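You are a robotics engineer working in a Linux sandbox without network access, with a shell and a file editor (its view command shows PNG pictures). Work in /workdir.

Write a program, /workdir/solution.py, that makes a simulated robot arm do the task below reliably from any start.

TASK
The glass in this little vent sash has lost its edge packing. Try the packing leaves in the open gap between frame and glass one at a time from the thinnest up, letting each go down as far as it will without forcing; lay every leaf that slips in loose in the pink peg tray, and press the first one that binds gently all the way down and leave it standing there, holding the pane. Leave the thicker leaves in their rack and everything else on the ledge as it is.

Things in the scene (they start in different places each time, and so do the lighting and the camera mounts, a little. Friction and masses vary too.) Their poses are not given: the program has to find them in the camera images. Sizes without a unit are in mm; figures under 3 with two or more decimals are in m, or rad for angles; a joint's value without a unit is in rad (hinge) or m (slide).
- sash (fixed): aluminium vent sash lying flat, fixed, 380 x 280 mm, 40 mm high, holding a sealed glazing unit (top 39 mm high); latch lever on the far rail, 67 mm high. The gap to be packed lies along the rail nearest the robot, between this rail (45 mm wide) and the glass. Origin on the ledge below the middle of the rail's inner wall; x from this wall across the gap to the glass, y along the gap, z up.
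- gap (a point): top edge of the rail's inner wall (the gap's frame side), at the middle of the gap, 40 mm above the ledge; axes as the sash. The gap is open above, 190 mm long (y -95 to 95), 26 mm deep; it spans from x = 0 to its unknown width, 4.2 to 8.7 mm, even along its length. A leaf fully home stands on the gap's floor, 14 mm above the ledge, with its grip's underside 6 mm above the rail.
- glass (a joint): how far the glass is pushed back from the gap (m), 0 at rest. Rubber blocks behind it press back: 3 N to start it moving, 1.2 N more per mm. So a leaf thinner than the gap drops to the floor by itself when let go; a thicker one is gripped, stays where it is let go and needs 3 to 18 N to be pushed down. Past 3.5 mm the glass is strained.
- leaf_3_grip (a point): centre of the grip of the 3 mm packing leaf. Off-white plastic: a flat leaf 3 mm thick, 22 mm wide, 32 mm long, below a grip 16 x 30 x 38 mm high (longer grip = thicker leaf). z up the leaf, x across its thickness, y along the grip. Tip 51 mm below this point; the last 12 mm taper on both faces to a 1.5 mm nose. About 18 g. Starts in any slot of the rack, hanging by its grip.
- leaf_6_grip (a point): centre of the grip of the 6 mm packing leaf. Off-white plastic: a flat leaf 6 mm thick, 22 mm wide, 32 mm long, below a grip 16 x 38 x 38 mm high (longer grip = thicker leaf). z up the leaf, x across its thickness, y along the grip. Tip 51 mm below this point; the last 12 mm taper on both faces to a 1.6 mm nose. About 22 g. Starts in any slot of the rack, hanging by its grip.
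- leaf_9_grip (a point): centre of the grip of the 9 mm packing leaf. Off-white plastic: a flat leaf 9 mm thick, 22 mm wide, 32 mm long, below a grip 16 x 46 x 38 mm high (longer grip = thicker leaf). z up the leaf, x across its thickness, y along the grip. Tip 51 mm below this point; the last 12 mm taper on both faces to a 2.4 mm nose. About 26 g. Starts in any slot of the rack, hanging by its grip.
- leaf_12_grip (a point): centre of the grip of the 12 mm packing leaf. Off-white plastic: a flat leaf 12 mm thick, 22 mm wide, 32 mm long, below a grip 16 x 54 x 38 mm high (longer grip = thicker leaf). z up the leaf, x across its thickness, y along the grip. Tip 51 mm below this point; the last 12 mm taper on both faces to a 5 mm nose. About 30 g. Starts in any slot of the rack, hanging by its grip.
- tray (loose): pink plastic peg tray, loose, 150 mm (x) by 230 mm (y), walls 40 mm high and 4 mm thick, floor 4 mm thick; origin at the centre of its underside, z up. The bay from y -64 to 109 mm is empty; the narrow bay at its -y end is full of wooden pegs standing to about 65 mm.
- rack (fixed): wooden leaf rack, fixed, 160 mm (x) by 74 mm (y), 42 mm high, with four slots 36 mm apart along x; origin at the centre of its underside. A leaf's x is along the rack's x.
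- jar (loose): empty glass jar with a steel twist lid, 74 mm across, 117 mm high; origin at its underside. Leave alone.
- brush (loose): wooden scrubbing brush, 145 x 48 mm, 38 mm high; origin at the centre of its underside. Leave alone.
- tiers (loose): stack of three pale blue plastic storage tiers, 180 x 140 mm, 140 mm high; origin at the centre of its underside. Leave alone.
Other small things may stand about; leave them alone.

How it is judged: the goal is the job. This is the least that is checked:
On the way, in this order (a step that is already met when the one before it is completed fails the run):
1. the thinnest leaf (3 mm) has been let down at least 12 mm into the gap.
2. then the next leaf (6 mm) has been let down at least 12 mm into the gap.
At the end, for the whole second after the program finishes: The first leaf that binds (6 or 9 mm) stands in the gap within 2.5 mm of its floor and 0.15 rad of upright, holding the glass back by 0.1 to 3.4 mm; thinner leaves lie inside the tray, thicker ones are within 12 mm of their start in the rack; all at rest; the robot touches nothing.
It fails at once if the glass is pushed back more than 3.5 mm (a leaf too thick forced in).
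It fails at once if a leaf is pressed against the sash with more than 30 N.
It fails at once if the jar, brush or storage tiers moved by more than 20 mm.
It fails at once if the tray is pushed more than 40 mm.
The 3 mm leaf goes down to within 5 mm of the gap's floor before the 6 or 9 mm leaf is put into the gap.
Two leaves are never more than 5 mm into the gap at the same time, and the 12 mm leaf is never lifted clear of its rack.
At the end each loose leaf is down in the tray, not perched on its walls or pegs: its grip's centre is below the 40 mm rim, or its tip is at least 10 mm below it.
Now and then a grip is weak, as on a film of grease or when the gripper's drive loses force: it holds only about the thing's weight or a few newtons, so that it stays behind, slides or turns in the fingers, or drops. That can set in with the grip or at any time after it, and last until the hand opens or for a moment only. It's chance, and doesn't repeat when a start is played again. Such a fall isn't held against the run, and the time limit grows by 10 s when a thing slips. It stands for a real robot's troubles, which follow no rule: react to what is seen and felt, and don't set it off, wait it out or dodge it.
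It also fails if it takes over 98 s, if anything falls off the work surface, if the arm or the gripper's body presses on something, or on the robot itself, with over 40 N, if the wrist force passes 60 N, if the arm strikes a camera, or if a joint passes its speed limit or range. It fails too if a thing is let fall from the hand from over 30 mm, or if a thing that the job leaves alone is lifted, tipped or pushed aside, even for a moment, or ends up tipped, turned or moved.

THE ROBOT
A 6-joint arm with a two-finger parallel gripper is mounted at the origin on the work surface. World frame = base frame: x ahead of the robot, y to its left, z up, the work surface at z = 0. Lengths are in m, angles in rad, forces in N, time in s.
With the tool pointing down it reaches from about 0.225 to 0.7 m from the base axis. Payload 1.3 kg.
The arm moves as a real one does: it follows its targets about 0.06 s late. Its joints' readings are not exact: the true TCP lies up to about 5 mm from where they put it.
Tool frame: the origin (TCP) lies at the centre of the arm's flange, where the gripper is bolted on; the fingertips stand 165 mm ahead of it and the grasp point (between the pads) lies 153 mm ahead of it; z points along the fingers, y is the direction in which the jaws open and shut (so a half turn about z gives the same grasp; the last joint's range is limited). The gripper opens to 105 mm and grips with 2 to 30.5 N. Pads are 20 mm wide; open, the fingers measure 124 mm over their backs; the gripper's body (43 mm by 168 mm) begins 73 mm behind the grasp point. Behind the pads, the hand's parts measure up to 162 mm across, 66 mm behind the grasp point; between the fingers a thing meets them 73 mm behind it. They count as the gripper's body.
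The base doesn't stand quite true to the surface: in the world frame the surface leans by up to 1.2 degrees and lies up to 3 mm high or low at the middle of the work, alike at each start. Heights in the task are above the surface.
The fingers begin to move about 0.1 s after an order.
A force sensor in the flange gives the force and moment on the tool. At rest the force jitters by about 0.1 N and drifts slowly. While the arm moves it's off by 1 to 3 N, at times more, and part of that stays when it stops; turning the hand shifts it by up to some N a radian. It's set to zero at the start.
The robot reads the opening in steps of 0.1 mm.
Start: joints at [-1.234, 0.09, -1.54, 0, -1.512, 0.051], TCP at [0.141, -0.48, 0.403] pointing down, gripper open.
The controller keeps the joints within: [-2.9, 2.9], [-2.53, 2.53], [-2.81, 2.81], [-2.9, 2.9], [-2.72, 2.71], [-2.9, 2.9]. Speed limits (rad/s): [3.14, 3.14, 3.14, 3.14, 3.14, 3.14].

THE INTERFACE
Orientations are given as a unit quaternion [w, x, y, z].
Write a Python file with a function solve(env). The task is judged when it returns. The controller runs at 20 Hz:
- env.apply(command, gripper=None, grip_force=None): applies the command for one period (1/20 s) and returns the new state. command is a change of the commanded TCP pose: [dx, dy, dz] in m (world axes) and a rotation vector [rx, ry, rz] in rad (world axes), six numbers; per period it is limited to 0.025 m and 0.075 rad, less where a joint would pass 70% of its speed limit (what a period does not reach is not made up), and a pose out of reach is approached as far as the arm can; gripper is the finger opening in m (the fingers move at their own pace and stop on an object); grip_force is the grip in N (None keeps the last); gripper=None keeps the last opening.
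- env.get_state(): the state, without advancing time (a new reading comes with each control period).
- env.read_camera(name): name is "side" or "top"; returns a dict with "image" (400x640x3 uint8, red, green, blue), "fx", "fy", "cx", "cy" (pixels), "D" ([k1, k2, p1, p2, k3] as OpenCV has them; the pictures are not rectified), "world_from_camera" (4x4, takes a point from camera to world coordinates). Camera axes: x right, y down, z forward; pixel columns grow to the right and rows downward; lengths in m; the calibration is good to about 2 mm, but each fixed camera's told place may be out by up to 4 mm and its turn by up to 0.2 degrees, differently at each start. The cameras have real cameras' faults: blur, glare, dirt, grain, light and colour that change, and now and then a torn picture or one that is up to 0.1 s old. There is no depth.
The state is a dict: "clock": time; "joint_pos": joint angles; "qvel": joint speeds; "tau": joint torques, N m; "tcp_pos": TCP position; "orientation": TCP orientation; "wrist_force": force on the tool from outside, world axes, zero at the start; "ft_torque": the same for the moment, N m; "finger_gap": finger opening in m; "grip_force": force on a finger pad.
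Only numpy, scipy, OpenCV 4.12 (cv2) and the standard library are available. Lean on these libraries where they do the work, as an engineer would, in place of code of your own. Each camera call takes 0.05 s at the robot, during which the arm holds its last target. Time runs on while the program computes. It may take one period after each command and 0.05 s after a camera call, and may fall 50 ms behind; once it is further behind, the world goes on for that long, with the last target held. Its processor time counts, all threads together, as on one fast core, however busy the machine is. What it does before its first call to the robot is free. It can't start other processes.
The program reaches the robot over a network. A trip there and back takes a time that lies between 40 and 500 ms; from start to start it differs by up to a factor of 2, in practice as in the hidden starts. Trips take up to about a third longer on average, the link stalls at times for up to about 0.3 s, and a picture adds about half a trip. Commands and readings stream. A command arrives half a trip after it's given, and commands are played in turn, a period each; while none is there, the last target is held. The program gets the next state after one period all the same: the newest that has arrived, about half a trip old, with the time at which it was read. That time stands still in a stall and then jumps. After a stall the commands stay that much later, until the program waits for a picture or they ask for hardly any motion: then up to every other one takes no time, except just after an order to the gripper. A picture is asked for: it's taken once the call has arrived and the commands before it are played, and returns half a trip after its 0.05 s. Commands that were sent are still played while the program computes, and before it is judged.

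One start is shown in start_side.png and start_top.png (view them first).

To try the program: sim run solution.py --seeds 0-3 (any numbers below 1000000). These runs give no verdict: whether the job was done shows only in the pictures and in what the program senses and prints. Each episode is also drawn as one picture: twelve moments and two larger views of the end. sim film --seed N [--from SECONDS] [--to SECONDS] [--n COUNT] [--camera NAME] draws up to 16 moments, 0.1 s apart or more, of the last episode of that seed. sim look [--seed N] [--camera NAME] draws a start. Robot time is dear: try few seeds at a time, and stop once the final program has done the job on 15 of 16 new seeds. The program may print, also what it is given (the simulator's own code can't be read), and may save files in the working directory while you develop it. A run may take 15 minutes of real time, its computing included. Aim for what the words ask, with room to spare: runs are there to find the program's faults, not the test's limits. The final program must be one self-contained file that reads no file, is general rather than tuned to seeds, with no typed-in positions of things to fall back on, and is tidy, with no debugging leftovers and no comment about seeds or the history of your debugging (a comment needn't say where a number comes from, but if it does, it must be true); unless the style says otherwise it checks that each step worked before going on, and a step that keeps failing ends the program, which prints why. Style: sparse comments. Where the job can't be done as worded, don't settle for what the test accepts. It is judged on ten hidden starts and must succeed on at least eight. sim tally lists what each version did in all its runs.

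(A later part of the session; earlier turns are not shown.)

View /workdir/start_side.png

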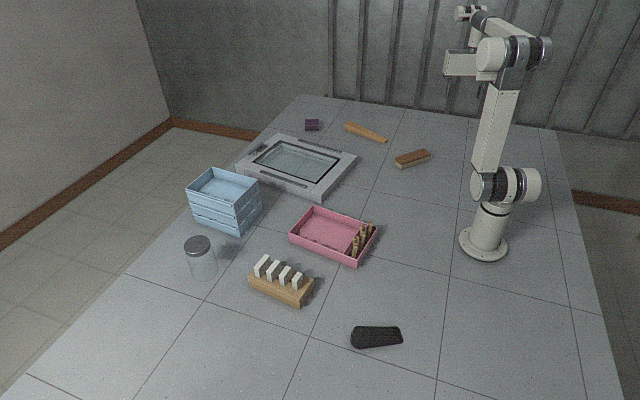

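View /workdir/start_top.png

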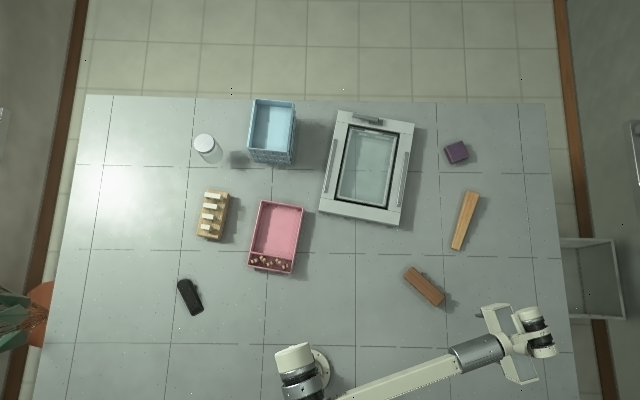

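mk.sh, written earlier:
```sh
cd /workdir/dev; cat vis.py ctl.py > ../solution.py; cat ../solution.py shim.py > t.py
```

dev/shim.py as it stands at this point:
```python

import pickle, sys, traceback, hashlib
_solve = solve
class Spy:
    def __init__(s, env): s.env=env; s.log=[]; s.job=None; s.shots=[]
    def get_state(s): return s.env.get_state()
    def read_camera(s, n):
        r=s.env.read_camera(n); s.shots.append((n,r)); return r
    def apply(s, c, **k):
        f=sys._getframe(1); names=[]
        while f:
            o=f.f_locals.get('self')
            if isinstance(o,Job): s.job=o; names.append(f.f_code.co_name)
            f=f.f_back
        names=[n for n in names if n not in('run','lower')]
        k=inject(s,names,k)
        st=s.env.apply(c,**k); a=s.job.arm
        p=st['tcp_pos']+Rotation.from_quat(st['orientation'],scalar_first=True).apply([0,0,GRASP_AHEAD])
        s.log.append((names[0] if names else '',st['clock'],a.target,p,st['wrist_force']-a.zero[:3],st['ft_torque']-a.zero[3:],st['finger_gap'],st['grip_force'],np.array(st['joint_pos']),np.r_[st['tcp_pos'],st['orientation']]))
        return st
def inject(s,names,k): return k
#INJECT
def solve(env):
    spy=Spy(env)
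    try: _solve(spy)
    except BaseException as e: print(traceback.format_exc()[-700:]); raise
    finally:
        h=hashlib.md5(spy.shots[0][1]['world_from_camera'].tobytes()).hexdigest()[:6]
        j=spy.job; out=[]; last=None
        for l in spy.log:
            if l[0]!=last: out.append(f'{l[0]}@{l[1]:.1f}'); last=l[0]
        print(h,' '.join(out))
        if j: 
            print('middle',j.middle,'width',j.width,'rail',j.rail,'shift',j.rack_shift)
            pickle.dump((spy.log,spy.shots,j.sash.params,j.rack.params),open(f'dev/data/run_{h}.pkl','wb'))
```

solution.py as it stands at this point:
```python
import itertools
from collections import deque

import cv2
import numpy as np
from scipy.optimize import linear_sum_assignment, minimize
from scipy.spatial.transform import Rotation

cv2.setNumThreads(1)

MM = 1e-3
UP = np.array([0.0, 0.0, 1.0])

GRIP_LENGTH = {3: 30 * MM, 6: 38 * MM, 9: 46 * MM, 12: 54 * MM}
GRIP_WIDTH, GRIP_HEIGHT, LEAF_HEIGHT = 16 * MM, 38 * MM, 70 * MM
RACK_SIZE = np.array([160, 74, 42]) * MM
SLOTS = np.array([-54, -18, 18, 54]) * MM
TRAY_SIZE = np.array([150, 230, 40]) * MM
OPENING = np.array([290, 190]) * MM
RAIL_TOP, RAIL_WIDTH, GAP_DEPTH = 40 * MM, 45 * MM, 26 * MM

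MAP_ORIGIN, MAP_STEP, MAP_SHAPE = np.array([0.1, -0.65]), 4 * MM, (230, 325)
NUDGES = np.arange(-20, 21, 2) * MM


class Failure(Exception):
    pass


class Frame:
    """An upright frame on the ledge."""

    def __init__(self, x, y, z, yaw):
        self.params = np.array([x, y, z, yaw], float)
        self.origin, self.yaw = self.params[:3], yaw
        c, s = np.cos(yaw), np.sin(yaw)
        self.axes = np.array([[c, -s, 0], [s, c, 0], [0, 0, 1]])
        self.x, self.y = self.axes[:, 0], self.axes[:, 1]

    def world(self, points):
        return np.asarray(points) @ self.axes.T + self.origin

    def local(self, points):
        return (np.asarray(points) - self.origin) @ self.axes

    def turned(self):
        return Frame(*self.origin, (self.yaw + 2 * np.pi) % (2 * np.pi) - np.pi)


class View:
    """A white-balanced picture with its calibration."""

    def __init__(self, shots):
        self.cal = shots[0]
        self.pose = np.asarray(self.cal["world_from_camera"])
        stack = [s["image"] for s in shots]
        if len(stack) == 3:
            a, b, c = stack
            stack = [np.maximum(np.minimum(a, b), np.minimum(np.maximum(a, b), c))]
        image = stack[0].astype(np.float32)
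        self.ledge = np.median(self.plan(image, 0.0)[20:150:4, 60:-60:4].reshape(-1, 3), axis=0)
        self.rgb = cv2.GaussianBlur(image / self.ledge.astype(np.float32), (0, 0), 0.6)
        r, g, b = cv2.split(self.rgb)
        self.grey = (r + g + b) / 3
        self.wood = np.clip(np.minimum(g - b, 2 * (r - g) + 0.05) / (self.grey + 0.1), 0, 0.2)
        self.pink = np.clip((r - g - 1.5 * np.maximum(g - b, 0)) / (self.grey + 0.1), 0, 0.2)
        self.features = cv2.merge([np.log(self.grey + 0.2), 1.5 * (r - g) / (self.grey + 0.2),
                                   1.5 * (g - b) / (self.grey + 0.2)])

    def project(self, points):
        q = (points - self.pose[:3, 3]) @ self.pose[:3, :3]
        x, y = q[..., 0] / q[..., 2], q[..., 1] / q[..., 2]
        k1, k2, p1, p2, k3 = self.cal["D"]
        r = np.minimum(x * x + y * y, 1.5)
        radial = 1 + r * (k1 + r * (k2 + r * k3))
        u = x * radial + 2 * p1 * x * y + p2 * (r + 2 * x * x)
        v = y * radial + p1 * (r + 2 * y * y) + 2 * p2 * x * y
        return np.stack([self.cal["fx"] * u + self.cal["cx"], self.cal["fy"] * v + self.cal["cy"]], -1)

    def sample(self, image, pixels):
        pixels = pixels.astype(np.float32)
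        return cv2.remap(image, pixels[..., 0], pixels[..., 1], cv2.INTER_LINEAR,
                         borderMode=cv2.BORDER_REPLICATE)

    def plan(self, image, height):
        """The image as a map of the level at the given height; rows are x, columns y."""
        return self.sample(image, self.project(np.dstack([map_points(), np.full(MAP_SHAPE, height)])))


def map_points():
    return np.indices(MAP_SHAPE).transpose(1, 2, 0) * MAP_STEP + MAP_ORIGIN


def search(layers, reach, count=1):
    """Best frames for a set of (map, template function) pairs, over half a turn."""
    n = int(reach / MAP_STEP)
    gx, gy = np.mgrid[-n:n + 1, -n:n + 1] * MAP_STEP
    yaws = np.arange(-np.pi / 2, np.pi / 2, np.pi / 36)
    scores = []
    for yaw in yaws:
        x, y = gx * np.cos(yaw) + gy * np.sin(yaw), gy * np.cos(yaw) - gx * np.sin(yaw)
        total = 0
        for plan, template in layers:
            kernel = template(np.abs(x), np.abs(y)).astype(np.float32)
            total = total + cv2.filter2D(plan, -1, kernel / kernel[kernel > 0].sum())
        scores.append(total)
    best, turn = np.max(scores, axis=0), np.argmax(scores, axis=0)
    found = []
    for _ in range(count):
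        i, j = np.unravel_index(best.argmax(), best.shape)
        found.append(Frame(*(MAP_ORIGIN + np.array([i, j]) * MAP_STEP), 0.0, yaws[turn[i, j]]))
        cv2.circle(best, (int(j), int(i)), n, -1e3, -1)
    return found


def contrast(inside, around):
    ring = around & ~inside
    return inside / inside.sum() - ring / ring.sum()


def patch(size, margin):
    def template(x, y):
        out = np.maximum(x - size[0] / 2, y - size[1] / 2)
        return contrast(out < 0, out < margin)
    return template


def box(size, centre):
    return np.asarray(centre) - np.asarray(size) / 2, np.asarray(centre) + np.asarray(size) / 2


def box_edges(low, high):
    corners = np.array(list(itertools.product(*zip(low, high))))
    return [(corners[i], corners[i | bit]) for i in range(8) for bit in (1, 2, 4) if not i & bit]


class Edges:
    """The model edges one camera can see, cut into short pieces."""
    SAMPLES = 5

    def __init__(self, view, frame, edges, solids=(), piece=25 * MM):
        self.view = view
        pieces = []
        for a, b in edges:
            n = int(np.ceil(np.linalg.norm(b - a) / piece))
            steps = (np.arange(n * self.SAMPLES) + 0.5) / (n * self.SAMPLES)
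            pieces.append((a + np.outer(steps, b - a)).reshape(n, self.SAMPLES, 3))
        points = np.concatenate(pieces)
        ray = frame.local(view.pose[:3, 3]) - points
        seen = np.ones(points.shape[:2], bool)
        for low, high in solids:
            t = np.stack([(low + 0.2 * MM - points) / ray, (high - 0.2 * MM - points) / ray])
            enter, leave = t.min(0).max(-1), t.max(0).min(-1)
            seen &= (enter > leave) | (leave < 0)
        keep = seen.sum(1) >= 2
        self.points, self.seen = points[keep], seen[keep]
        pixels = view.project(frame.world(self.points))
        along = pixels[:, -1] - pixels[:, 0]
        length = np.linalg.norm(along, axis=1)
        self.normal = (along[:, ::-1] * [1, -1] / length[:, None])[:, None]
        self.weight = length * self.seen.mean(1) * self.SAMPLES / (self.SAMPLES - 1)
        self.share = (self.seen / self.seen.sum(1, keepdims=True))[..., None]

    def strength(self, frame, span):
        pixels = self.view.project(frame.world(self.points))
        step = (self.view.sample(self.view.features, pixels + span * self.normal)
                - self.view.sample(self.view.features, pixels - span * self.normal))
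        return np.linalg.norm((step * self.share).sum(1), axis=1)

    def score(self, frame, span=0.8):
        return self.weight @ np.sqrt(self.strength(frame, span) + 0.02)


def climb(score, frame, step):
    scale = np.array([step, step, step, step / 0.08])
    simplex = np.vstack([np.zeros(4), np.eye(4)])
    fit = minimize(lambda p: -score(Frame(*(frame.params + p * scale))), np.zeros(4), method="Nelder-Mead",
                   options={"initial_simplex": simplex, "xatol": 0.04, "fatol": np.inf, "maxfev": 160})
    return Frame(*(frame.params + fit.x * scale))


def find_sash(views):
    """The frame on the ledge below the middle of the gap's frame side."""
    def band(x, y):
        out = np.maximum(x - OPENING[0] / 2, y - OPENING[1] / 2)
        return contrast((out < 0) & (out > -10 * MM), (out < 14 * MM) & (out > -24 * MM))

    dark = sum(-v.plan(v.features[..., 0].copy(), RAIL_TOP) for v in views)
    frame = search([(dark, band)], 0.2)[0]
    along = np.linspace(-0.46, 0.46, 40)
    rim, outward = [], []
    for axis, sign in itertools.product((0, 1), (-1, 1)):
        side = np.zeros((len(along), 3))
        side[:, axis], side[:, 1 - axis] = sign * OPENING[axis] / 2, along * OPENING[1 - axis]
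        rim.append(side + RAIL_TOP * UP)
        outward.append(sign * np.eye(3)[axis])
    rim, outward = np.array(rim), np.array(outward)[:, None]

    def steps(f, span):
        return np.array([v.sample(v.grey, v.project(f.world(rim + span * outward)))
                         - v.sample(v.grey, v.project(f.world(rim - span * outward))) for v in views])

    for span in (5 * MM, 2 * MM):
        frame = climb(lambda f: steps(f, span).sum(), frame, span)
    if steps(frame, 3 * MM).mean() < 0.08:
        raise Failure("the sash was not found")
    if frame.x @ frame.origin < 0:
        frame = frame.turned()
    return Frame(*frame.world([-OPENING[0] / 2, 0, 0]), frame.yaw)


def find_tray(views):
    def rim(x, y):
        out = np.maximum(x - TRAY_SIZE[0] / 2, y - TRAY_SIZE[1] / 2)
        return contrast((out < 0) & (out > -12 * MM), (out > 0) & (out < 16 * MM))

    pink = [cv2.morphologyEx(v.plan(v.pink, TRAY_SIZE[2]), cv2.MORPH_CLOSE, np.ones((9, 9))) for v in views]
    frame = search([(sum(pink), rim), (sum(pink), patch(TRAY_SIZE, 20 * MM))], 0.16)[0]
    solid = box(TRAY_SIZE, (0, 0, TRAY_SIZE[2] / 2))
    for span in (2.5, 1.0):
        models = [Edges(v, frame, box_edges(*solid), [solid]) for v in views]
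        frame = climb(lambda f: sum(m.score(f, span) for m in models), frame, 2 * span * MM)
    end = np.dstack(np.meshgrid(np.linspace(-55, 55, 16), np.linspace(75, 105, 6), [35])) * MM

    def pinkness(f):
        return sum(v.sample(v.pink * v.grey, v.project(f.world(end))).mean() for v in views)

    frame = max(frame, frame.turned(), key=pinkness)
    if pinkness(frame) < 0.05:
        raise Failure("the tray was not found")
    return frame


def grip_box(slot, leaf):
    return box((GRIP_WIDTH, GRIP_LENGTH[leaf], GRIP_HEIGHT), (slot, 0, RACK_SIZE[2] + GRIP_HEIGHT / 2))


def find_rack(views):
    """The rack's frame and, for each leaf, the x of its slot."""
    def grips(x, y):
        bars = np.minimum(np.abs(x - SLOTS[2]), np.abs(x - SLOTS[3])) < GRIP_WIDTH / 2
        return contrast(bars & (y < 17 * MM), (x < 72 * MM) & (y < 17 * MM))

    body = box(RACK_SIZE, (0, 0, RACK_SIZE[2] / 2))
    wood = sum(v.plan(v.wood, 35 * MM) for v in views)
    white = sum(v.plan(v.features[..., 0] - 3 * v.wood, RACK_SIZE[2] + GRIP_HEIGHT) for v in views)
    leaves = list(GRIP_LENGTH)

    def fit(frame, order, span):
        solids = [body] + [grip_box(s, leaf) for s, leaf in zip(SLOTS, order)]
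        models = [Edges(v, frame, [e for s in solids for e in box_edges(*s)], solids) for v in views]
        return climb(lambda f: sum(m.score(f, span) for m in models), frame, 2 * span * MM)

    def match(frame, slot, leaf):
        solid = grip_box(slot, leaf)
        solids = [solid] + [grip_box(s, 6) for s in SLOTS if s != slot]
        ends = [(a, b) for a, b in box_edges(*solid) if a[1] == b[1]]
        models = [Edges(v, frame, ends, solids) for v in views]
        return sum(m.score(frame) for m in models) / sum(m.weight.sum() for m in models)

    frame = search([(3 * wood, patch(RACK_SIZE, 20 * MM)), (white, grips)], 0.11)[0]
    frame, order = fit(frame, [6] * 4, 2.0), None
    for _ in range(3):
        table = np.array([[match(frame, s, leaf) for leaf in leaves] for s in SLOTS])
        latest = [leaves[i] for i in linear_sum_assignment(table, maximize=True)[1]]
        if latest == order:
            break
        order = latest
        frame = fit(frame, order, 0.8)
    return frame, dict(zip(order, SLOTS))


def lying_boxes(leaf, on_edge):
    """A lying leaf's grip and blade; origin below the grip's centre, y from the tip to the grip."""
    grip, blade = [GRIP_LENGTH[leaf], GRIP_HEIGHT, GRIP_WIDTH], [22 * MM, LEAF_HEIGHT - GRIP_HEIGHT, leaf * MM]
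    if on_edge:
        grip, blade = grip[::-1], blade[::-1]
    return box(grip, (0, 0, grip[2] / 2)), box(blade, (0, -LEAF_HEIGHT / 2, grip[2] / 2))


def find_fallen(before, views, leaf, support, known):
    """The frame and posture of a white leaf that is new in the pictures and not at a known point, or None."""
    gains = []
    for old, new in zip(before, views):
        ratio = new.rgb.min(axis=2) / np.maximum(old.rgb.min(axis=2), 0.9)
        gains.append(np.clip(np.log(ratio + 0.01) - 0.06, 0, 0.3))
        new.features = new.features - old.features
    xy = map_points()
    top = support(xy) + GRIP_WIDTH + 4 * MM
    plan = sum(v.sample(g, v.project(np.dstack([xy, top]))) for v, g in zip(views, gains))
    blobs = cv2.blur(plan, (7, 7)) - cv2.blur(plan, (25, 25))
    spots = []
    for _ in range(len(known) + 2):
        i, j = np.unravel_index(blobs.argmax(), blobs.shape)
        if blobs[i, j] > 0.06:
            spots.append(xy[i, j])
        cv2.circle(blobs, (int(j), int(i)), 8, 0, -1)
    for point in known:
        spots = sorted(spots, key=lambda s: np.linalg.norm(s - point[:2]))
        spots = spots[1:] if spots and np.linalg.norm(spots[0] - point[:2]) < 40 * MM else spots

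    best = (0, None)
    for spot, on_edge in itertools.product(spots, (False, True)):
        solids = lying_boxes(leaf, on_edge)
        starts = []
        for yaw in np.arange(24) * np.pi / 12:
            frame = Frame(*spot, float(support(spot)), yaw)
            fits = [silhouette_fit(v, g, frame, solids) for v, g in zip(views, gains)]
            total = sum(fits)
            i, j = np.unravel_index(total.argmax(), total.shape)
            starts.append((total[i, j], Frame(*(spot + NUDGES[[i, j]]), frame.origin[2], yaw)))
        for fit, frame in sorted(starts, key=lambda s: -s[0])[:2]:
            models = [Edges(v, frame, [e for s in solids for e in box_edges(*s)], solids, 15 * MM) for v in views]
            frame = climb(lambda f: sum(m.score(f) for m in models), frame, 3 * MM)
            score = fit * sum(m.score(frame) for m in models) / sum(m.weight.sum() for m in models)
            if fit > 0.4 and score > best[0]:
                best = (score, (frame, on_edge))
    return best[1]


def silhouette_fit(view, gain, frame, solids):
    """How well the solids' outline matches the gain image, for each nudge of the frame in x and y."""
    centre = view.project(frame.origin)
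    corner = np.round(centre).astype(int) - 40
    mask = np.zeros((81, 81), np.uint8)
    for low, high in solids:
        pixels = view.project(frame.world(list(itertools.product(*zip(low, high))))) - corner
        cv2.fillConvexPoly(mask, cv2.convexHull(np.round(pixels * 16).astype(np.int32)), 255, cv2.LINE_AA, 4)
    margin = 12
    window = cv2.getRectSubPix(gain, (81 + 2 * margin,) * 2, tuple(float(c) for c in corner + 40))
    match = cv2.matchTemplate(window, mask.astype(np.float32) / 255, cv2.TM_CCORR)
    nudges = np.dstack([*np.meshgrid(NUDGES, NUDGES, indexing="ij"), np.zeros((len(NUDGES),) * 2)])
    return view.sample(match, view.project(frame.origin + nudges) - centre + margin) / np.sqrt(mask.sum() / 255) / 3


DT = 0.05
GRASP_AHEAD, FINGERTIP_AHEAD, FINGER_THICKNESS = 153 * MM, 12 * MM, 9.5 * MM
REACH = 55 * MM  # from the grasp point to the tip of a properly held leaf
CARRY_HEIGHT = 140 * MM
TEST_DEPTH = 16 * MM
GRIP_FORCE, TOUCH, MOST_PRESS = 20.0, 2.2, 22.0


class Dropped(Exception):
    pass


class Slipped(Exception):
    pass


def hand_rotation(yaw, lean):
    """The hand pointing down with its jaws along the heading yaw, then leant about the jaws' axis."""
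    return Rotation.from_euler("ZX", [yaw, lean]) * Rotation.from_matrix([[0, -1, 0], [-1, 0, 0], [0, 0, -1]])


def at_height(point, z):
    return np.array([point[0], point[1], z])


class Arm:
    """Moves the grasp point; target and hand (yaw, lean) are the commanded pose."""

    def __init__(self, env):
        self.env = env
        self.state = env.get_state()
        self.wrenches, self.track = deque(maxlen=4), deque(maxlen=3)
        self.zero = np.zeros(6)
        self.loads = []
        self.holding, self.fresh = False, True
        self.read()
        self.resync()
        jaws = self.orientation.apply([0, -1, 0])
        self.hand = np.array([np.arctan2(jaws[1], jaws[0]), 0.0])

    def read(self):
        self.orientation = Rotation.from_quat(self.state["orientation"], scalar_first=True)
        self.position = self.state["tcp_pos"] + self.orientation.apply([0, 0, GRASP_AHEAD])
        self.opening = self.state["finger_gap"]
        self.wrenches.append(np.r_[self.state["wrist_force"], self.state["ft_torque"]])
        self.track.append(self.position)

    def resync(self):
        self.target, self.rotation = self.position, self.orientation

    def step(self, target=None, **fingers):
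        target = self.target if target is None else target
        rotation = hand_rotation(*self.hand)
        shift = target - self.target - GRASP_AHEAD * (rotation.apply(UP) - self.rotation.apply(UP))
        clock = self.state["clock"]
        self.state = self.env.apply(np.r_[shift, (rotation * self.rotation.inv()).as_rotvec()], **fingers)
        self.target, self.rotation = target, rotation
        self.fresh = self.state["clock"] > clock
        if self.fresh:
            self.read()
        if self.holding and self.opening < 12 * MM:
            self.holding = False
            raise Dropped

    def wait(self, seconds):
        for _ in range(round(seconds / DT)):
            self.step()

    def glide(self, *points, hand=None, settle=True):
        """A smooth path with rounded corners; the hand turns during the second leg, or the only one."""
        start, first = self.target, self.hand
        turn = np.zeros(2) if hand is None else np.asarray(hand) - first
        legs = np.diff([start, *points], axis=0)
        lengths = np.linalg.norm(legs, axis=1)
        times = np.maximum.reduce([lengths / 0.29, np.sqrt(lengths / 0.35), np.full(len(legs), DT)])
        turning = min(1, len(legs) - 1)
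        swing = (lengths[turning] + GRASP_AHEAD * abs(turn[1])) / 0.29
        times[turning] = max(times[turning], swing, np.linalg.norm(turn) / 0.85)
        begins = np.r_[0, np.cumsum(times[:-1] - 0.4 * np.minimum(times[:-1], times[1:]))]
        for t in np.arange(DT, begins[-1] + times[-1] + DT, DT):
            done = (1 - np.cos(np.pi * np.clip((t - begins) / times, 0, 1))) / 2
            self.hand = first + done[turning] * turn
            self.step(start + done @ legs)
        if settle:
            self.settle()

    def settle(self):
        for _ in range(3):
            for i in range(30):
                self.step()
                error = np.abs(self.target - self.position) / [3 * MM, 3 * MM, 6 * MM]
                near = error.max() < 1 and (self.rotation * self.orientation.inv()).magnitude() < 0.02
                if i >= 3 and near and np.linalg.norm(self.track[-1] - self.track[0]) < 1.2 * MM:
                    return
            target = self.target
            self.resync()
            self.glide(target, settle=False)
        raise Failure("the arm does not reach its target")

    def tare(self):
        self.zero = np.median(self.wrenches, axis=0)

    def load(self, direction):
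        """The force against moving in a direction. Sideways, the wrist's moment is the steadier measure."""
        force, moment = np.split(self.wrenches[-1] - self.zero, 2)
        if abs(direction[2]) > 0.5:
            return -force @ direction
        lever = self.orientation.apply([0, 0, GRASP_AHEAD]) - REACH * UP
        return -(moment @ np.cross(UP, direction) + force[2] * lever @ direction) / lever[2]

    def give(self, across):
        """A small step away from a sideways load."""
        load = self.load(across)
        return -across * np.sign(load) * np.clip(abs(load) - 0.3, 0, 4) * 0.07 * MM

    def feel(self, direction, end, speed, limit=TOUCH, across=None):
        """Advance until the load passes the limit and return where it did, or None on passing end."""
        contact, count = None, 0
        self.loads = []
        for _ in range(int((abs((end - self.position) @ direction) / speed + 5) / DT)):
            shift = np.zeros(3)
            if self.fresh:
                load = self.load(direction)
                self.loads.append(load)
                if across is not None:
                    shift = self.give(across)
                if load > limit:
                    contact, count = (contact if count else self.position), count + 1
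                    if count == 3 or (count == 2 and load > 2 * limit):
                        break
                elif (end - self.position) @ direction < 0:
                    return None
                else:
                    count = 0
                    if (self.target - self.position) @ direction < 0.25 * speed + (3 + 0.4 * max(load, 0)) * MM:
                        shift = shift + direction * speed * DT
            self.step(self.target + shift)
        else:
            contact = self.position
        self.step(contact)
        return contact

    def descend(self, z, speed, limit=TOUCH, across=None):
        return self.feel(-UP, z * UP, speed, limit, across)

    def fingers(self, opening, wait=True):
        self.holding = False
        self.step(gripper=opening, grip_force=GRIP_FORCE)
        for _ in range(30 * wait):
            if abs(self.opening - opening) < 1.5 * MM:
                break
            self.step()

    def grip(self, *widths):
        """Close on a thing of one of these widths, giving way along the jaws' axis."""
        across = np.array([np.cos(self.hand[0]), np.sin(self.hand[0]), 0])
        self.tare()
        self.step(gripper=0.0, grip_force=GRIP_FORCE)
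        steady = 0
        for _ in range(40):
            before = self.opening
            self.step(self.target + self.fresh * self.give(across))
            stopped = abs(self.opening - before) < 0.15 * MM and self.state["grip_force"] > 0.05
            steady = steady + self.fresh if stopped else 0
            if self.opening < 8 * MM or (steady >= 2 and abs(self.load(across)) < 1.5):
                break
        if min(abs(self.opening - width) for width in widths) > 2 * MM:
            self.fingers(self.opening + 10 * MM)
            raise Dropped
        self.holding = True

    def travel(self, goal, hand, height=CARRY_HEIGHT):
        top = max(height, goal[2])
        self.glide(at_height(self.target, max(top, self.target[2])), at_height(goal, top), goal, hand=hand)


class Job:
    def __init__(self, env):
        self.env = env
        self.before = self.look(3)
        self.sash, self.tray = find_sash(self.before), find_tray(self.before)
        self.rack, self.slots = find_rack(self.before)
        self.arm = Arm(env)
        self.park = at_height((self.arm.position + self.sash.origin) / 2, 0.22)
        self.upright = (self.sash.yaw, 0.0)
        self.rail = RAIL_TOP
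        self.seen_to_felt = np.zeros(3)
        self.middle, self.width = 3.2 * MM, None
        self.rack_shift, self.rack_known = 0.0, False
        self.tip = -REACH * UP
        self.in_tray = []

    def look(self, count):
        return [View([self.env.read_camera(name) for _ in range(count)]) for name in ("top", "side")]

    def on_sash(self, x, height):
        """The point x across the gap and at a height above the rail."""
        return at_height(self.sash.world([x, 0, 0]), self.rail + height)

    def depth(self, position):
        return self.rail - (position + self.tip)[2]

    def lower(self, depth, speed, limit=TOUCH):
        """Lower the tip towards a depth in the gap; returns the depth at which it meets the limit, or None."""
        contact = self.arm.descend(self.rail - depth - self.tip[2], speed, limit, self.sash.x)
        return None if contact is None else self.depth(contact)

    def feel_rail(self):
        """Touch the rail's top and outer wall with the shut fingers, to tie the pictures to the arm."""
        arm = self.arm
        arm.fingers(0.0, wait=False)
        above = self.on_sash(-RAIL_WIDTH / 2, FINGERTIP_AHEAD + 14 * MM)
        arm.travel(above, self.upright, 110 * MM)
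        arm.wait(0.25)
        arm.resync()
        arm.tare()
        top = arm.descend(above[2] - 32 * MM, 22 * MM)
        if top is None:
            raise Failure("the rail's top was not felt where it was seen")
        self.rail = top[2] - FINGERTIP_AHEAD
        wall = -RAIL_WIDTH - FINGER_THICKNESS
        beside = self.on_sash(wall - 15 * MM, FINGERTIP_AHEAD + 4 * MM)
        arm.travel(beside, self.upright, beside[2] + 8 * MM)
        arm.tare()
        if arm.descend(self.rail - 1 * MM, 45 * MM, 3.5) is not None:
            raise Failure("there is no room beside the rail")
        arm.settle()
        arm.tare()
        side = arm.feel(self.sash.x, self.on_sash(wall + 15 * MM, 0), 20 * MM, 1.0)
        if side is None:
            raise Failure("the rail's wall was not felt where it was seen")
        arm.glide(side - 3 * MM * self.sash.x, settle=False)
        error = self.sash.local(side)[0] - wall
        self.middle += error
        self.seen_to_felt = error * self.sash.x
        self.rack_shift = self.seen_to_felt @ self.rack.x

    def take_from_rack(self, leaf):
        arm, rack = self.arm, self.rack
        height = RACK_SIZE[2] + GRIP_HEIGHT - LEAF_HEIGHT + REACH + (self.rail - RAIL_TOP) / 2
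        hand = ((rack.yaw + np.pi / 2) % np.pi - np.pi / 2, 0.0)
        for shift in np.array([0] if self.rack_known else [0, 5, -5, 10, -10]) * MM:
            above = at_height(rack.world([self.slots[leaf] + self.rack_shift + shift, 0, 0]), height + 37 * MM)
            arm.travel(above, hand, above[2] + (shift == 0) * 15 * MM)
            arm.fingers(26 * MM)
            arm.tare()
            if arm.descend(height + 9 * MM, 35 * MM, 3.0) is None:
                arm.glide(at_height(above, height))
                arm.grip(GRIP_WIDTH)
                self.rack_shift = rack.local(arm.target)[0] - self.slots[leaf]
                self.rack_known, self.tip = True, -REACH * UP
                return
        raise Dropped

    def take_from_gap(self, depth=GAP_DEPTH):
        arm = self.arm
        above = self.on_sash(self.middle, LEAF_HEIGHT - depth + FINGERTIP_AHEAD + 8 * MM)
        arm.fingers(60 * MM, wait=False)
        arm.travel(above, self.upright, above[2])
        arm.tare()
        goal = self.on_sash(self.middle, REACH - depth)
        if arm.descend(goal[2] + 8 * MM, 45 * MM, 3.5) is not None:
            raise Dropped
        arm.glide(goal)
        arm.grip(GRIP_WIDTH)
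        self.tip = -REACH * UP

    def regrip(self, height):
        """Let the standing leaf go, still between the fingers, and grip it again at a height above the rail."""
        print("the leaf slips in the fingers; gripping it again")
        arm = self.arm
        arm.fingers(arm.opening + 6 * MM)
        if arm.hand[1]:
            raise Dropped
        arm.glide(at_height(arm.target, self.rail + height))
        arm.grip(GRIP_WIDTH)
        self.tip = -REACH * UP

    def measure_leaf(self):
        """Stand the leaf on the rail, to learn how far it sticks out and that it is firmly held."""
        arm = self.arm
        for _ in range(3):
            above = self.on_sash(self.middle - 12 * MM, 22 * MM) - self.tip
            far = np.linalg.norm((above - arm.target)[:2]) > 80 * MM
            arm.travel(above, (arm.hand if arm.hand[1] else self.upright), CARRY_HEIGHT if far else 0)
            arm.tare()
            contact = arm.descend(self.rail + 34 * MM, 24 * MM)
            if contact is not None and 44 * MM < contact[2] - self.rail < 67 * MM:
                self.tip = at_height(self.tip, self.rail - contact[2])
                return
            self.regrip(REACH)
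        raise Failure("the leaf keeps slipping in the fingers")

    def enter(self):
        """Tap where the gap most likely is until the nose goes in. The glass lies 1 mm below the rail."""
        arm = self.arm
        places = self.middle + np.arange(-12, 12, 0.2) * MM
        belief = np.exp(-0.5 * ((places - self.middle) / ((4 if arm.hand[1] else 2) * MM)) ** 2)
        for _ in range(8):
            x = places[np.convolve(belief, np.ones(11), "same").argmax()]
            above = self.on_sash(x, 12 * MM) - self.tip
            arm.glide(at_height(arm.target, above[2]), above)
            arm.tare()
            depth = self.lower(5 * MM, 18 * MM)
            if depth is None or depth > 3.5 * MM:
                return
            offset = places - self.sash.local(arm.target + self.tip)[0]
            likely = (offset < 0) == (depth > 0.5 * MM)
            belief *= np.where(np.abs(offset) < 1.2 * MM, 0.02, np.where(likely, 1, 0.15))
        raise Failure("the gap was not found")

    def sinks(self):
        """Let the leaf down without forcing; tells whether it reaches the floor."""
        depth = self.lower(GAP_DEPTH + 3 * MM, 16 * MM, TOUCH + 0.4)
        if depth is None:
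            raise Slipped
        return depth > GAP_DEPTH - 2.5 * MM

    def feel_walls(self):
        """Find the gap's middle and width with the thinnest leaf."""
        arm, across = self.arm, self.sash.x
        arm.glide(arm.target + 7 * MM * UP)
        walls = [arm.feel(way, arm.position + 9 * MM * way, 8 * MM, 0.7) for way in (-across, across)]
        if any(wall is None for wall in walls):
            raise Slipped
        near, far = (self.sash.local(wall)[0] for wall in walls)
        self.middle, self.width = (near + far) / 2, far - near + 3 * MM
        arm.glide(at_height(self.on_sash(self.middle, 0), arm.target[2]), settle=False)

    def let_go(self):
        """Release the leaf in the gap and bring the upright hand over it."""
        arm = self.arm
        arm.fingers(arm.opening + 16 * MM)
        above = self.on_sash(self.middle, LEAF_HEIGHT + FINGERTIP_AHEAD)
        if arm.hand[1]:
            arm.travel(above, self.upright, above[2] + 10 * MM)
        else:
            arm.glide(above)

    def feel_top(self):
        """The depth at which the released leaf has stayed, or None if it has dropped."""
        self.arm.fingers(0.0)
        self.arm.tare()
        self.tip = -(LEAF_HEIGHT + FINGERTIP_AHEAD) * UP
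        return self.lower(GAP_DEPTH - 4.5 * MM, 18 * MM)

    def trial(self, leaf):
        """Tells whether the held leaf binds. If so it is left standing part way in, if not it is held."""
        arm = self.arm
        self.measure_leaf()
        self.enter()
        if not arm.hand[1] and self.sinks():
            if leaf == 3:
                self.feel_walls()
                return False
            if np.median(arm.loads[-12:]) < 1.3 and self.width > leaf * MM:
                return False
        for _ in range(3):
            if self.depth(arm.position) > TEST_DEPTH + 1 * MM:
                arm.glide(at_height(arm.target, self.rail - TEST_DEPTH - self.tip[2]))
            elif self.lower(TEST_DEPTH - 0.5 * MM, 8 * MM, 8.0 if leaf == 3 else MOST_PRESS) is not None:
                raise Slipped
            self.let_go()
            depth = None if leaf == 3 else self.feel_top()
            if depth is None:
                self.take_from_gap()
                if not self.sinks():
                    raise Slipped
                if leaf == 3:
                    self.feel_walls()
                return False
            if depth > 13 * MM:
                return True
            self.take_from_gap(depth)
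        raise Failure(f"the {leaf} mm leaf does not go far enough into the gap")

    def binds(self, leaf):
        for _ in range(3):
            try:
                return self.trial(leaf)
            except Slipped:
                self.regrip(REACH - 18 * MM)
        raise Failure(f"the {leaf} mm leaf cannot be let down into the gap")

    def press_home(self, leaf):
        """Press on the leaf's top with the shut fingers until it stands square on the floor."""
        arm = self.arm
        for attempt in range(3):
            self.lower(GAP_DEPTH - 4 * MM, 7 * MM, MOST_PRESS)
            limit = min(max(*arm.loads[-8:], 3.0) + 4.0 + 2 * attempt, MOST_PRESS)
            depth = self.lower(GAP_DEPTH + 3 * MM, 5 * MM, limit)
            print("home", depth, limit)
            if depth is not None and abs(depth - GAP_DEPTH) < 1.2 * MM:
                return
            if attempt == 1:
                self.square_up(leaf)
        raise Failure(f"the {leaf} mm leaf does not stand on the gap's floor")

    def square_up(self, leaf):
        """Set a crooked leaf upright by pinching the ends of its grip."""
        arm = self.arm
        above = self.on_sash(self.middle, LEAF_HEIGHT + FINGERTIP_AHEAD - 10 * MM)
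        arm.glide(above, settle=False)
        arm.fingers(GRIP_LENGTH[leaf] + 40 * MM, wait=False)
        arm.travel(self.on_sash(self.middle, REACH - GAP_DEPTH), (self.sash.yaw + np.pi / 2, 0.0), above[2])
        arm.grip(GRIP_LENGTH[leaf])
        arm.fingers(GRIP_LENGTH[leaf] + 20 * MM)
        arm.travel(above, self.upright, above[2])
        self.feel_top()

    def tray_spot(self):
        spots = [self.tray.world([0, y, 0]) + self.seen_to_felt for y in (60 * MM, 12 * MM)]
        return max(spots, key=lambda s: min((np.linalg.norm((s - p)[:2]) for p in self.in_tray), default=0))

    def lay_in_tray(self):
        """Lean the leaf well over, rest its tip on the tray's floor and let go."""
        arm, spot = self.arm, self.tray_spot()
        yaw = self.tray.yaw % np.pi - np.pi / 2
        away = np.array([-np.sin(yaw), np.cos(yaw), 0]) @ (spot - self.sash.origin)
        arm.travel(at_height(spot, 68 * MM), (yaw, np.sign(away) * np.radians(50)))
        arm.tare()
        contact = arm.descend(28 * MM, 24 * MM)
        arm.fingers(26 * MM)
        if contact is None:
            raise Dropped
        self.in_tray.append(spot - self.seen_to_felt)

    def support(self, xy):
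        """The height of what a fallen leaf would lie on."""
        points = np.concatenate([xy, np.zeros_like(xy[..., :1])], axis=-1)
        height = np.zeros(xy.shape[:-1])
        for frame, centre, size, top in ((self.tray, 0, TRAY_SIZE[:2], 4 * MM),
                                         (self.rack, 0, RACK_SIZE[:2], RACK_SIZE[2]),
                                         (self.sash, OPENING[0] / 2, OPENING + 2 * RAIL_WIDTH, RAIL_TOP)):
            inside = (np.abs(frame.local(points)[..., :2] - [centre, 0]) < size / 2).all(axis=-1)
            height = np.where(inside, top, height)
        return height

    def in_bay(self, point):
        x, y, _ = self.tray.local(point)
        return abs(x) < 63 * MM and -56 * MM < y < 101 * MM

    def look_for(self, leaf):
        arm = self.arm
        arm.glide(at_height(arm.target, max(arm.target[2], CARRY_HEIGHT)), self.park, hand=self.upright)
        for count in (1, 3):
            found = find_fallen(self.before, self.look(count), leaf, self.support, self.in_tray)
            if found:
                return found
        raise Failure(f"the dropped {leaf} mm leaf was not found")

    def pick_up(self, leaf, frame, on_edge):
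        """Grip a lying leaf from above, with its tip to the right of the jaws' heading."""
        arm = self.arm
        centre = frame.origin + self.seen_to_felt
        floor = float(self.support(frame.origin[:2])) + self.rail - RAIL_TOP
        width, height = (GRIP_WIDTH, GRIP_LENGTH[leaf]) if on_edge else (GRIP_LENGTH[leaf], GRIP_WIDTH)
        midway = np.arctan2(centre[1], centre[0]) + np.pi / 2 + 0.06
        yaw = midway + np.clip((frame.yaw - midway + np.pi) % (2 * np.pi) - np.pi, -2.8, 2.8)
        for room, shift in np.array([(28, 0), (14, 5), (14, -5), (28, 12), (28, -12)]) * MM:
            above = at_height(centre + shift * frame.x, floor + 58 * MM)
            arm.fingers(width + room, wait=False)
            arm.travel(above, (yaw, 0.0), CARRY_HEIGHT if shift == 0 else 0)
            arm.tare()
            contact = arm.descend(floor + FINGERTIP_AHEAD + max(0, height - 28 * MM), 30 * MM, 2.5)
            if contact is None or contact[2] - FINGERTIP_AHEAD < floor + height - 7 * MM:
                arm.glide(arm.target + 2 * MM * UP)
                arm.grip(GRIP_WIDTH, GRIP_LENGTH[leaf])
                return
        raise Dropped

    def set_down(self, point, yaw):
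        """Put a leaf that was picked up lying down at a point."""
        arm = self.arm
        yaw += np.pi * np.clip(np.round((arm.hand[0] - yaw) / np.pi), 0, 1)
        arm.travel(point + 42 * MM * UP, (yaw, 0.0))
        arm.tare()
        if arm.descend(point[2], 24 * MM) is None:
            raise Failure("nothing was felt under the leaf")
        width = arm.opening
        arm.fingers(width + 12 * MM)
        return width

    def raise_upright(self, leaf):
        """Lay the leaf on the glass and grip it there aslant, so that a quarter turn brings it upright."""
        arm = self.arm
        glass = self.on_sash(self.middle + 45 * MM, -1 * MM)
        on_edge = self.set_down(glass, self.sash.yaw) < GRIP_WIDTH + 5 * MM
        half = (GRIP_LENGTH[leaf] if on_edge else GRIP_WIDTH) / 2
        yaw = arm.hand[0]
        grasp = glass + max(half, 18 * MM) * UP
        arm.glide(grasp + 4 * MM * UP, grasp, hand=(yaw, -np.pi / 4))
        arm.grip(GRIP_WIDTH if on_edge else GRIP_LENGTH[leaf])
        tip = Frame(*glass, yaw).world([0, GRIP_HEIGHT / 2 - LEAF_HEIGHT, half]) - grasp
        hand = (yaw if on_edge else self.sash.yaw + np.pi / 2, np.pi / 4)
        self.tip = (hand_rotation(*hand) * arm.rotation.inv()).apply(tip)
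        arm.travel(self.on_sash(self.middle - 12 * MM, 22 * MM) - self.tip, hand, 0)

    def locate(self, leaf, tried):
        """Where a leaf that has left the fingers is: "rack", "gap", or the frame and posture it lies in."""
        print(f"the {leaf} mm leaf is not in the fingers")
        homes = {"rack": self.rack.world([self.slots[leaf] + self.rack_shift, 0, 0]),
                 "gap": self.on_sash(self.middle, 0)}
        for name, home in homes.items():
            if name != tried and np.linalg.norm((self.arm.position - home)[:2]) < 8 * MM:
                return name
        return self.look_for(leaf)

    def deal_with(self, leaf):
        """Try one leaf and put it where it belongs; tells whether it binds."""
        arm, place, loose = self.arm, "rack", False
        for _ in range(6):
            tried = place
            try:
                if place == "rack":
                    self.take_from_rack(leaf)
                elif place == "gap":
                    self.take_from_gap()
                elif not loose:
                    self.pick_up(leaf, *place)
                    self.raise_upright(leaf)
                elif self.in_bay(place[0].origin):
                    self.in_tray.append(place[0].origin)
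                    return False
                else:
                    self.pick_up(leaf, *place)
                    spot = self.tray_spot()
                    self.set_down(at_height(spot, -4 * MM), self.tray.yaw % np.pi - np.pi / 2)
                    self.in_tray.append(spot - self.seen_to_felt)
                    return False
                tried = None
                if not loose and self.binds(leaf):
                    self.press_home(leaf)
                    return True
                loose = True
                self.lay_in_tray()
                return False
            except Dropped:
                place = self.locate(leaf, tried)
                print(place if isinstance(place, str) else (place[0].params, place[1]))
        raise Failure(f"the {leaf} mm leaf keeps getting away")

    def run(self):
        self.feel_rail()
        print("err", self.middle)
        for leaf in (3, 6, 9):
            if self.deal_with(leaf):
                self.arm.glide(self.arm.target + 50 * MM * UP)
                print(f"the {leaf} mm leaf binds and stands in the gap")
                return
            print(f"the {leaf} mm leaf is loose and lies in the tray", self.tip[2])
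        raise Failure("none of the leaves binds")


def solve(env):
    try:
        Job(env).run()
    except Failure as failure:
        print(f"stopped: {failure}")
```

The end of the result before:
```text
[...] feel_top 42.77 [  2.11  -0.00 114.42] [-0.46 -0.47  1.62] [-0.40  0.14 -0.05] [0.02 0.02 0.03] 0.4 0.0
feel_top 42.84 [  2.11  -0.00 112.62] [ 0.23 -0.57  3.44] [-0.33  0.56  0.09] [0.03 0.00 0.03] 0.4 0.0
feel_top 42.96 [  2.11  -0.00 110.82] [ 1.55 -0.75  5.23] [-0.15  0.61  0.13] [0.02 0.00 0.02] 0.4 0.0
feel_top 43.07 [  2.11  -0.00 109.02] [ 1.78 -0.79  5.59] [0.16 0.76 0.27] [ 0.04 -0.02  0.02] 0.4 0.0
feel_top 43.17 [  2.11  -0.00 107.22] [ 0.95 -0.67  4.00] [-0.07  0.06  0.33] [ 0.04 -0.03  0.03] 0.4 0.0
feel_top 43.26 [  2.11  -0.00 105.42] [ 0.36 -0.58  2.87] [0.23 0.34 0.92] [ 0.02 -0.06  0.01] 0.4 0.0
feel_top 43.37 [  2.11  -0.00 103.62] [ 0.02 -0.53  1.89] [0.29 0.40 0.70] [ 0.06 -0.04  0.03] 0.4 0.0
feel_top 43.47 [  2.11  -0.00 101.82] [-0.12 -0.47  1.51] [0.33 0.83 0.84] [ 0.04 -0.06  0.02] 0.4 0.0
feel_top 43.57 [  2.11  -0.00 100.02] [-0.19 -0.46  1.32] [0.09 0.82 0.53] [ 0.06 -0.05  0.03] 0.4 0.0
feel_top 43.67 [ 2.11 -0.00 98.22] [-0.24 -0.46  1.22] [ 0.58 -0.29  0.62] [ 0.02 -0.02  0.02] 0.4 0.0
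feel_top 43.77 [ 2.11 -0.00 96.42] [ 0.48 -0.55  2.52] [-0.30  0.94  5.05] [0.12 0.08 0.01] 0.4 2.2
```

```bash
cd /workdir/dev; cat > bias.py <<'E'
import pickle,sys,numpy as np,itertools
np.set_printoptions(suppress=True,precision=2,linewidth=200)
for h in sys.argv[1:]:
    log=pickle.load(open(f'data/run_{h}.pkl','rb'))[0]
    print(h,[ (np.mean([l[3]-l[2] for l in list(g)[-10:-4]],0)[:2]*1e3) for k,g in itertools.groupby(log,key=lambda l:l[0]) if k=='measure_leaf'])
    q=np.array([l[8] for l in log]);t=np.array([l[1] for l in log]); v=np.abs(q[3:]-q[:-3])/np.maximum(t[3:]-t[:-3],.1)[:,None]
    i=v.max(1).argmax(); print('  vmax',v[i],log[i][0],t[i-3:i+6])
E
python3 bias.py a1bd31 3a919f 35b051 77cf1a
```

```text
a1bd31 [array([-0.05, -0.27]), array([ 0.53, -1.37]), array([ 0.58, -2.6 ])]
  vmax [1.14 0.2  0.47 1.44 0.18 2.18] take_from_rack [41.27 41.32 41.37 41.41 41.47 41.52 41.56 41.62 41.66]
3a919f [array([-0.16, -0.33]), array([-0.22, -0.48])]
  vmax [1.12 0.02 0.21 1.38 0.22 1.85] take_from_rack [26.77 26.82 26.87 26.92 26.95 27.01 27.04 27.12 27.17]
35b051 [array([-0.21, -0.15]), array([-0.21, -0.13]), array([-0.24, -0.2 ])]
  vmax [1.12 0.25 0.62 1.48 0.1  1.67] take_from_rack [40.56 40.61 40.66 40.71 40.76 40.81 40.86 40.92 40.97]
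77cf1a [array([-0.23, -0.58]), array([-0.28, -0.36])]
  vmax [1.05 0.13 0.41 1.3  0.11 1.72] take_from_rack [25.72 25.76 25.81 25.86 25.92 25.96 26.02 26.07 26.12]
```

```bash
cd /workdir/dev; python3 - <<'E'
s=open('ctl.py').read()
def rep(a,b,n=1):
    global s
    assert s.count(a)>=1,a
    s=s.replace(a,b)
rep("max(times[turning], swing, np.linalg.norm(turn) / 0.85)","max(times[turning], swing, (2 * lengths[turning] + np.abs(turn).sum()) / 1.15)")
a=s.index("    def feel(self"); b=s.index("    def descend")
s=s[:a]+'''    def feel(self, direction, end, speed, limit=TOUCH, across=None):
        """Advance until the load passes the limit and return where it did, or None on passing end."""
        contact, count, errors = None, 0, []
        self.loads = []
        for _ in range(int((abs((end - self.position) @ direction) / speed + 7) / DT)):
            shift = np.zeros(3)
            if self.fresh:
                load = self.load(direction)
                self.loads.append(load)
                if across is not None:
                    shift = self.give(across)
                if load > limit:
                    contact, count = (contact if count else self.position), count + 1
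                    if count == 3 or load > limit + 3:
                        break
                elif (end - self.position) @ direction < 0:
                    return None
                else:
                    count = 0
                    errors.append(self.position - self.target)
                    if -errors[-1] @ direction < 0.15 * speed + (3 + 0.4 * max(load, 0)) * MM:
                        shift = shift + direction * speed * DT * np.clip(1.25 - load / 12, 0.3, 1)
            self.step(self.target + shift)
        else:
            contact = self.position
        if across is None and len(errors) > 20:
            # A sideways error that lasts through a long approach is an error in the tally of commands.
            drift = np.median(errors[-8:], axis=0)
            self.target = self.target + drift - direction * (drift @ direction)
        self.step(contact - 0.5 * MM * direction)
        return contact

'''+s[b:]
rep("20.0, 2.2, 22.0","20.0, 2.2, 21.0")
rep("self.middle, self.width = 3.2 * MM, None","self.middle, self.width = 2.1 * MM, None")
rep("above[2] - 32 * MM, 22 * MM","above[2] - 32 * MM, 15 * MM")
rep("wall + 15 * MM, 0), 20 * MM, 1.0","wall + 15 * MM, 0), 13 * MM, 1.0")
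rep("arm.descend(self.rail - 1 * MM, 45 * MM, 3.5)","arm.descend(self.rail + 1 * MM, 35 * MM, 3.5)")
rep("arm.descend(self.rail + 34 * MM, 24 * MM)","arm.descend(self.rail - self.tip[2] - 11 * MM, 14 * MM, FIRM)")
rep("GRIP_FORCE, TOUCH, MOST_PRESS = 20.0, 2.2, 21.0","GRIP_FORCE, TOUCH, FIRM, MOST_PRESS = 20.0, 2.2, 4.5, 21.0")
rep("self.on_sash(self.middle - 12 * MM, 22 * MM)","self.on_sash(self.middle - 12 * MM, 20 * MM)")
rep("depth = self.lower(5 * MM, 18 * MM)","depth = self.lower(5 * MM, 15 * MM)")
rep("GAP_DEPTH + 3 * MM, 16 * MM, TOUCH + 0.4","GAP_DEPTH + 3 * MM, 13 * MM, TOUCH + 0.4")
rep("GAP_DEPTH - 4.5 * MM, 18 * MM","GAP_DEPTH - 4.5 * MM, 16 * MM")
rep("GAP_DEPTH - 4 * MM, 7 * MM","GAP_DEPTH - 4 * MM, 8 * MM")
rep("GAP_DEPTH + 3 * MM, 5 * MM, limit","GAP_DEPTH + 3 * MM, 7 * MM, limit")
rep("arm.descend(28 * MM, 24 * MM)","arm.descend(28 * MM, 20 * MM)")
rep("arm.descend(point[2], 24 * MM)","arm.descend(point[2], 20 * MM)")
rep("height + 9 * MM, 35 * MM, 3.0","height + 8 * MM, 28 * MM, 3.0")
rep("goal[2] + 8 * MM, 45 * MM, 3.5","goal[2] + 8 * MM, 30 * MM, 3.5")
rep("height - 28 * MM), 30 * MM, 2.5","height - 28 * MM), 25 * MM, 2.5")
rep('''                self.regrip(REACH - 18 * MM)
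''','''                self.regrip(REACH - 18 * MM)
                self.tip = -(REACH - 10 * MM) * UP
''')
rep('''                    self.take_from_gap()
                elif not loose''','''                    self.take_from_gap()
                    self.tip = -(REACH - 8 * MM) * UP
                elif not loose''')
open('ctl.py','w').write(s)
E
cat > mki.sh <<'E'
# usage: mki.sh phase nth 'condition on arm a'
cd /workdir/dev; sh mk.sh
python3 - "$@" <<'P'
import sys
code=f'''
def inject(s,names,k):
    a=s.job.arm; n=len(s.job.in_tray)
    if not hasattr(s,'inj'): s.inj=0
    if s.inj==0 and names and names[0]=={sys.argv[1]!r} and n=={sys.argv[2]} and a.holding and ({sys.argv[3]}):
        s.inj=1; print('INJECT',a.position.round(3)); return dict(gripper=0.022)
    if 0<s.inj<7:
        s.inj+=1
        if s.inj==7: return dict(gripper=0.0)
    return k
'''
t=open('t.py').read().replace('#INJECT',code); open('ti.py','w').write(t)
P
E
sh mki.sh measure_leaf 0 'a.position[1]<0.02'; cd ..; sim run dev/ti.py --seeds 3
```

```text
seed 3: ran (39.36 s, 1.02 s of it while the program computed)
  peaks (forces smoothed over 0.04 s; joint_speed as a share of its limit): {'wrist_N': 17.12, 'joint_speed': 0.47}
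  printed:
    err 0.002025165811814114
    the 3 mm leaf is not in the fingers
    rack
    INJECT [ 0.51  -0.001  0.14 ]
    the 3 mm leaf is not in the fingers
    (array([ 0.48676834, -0.20719001,  0.04229435,  3.24103756]), True)
    the 3 mm leaf is not in the fingers
    gap
    stopped: the arm does not reach its target
    3a919f feel_rail@2.0 take_from_rack@9.4 measure_leaf@14.5 take_from_rack@14.9 measure_leaf@18.4 look_for@20.5 pick_up@22.4 take_from_gap@30.2
    middle 0.002025165811814114 width None rail 0.03482408992917001 shift -9.066465961853759e-05
seed 3 drawn, picture: /workdir/pics/film_24_3.png
1 run
```

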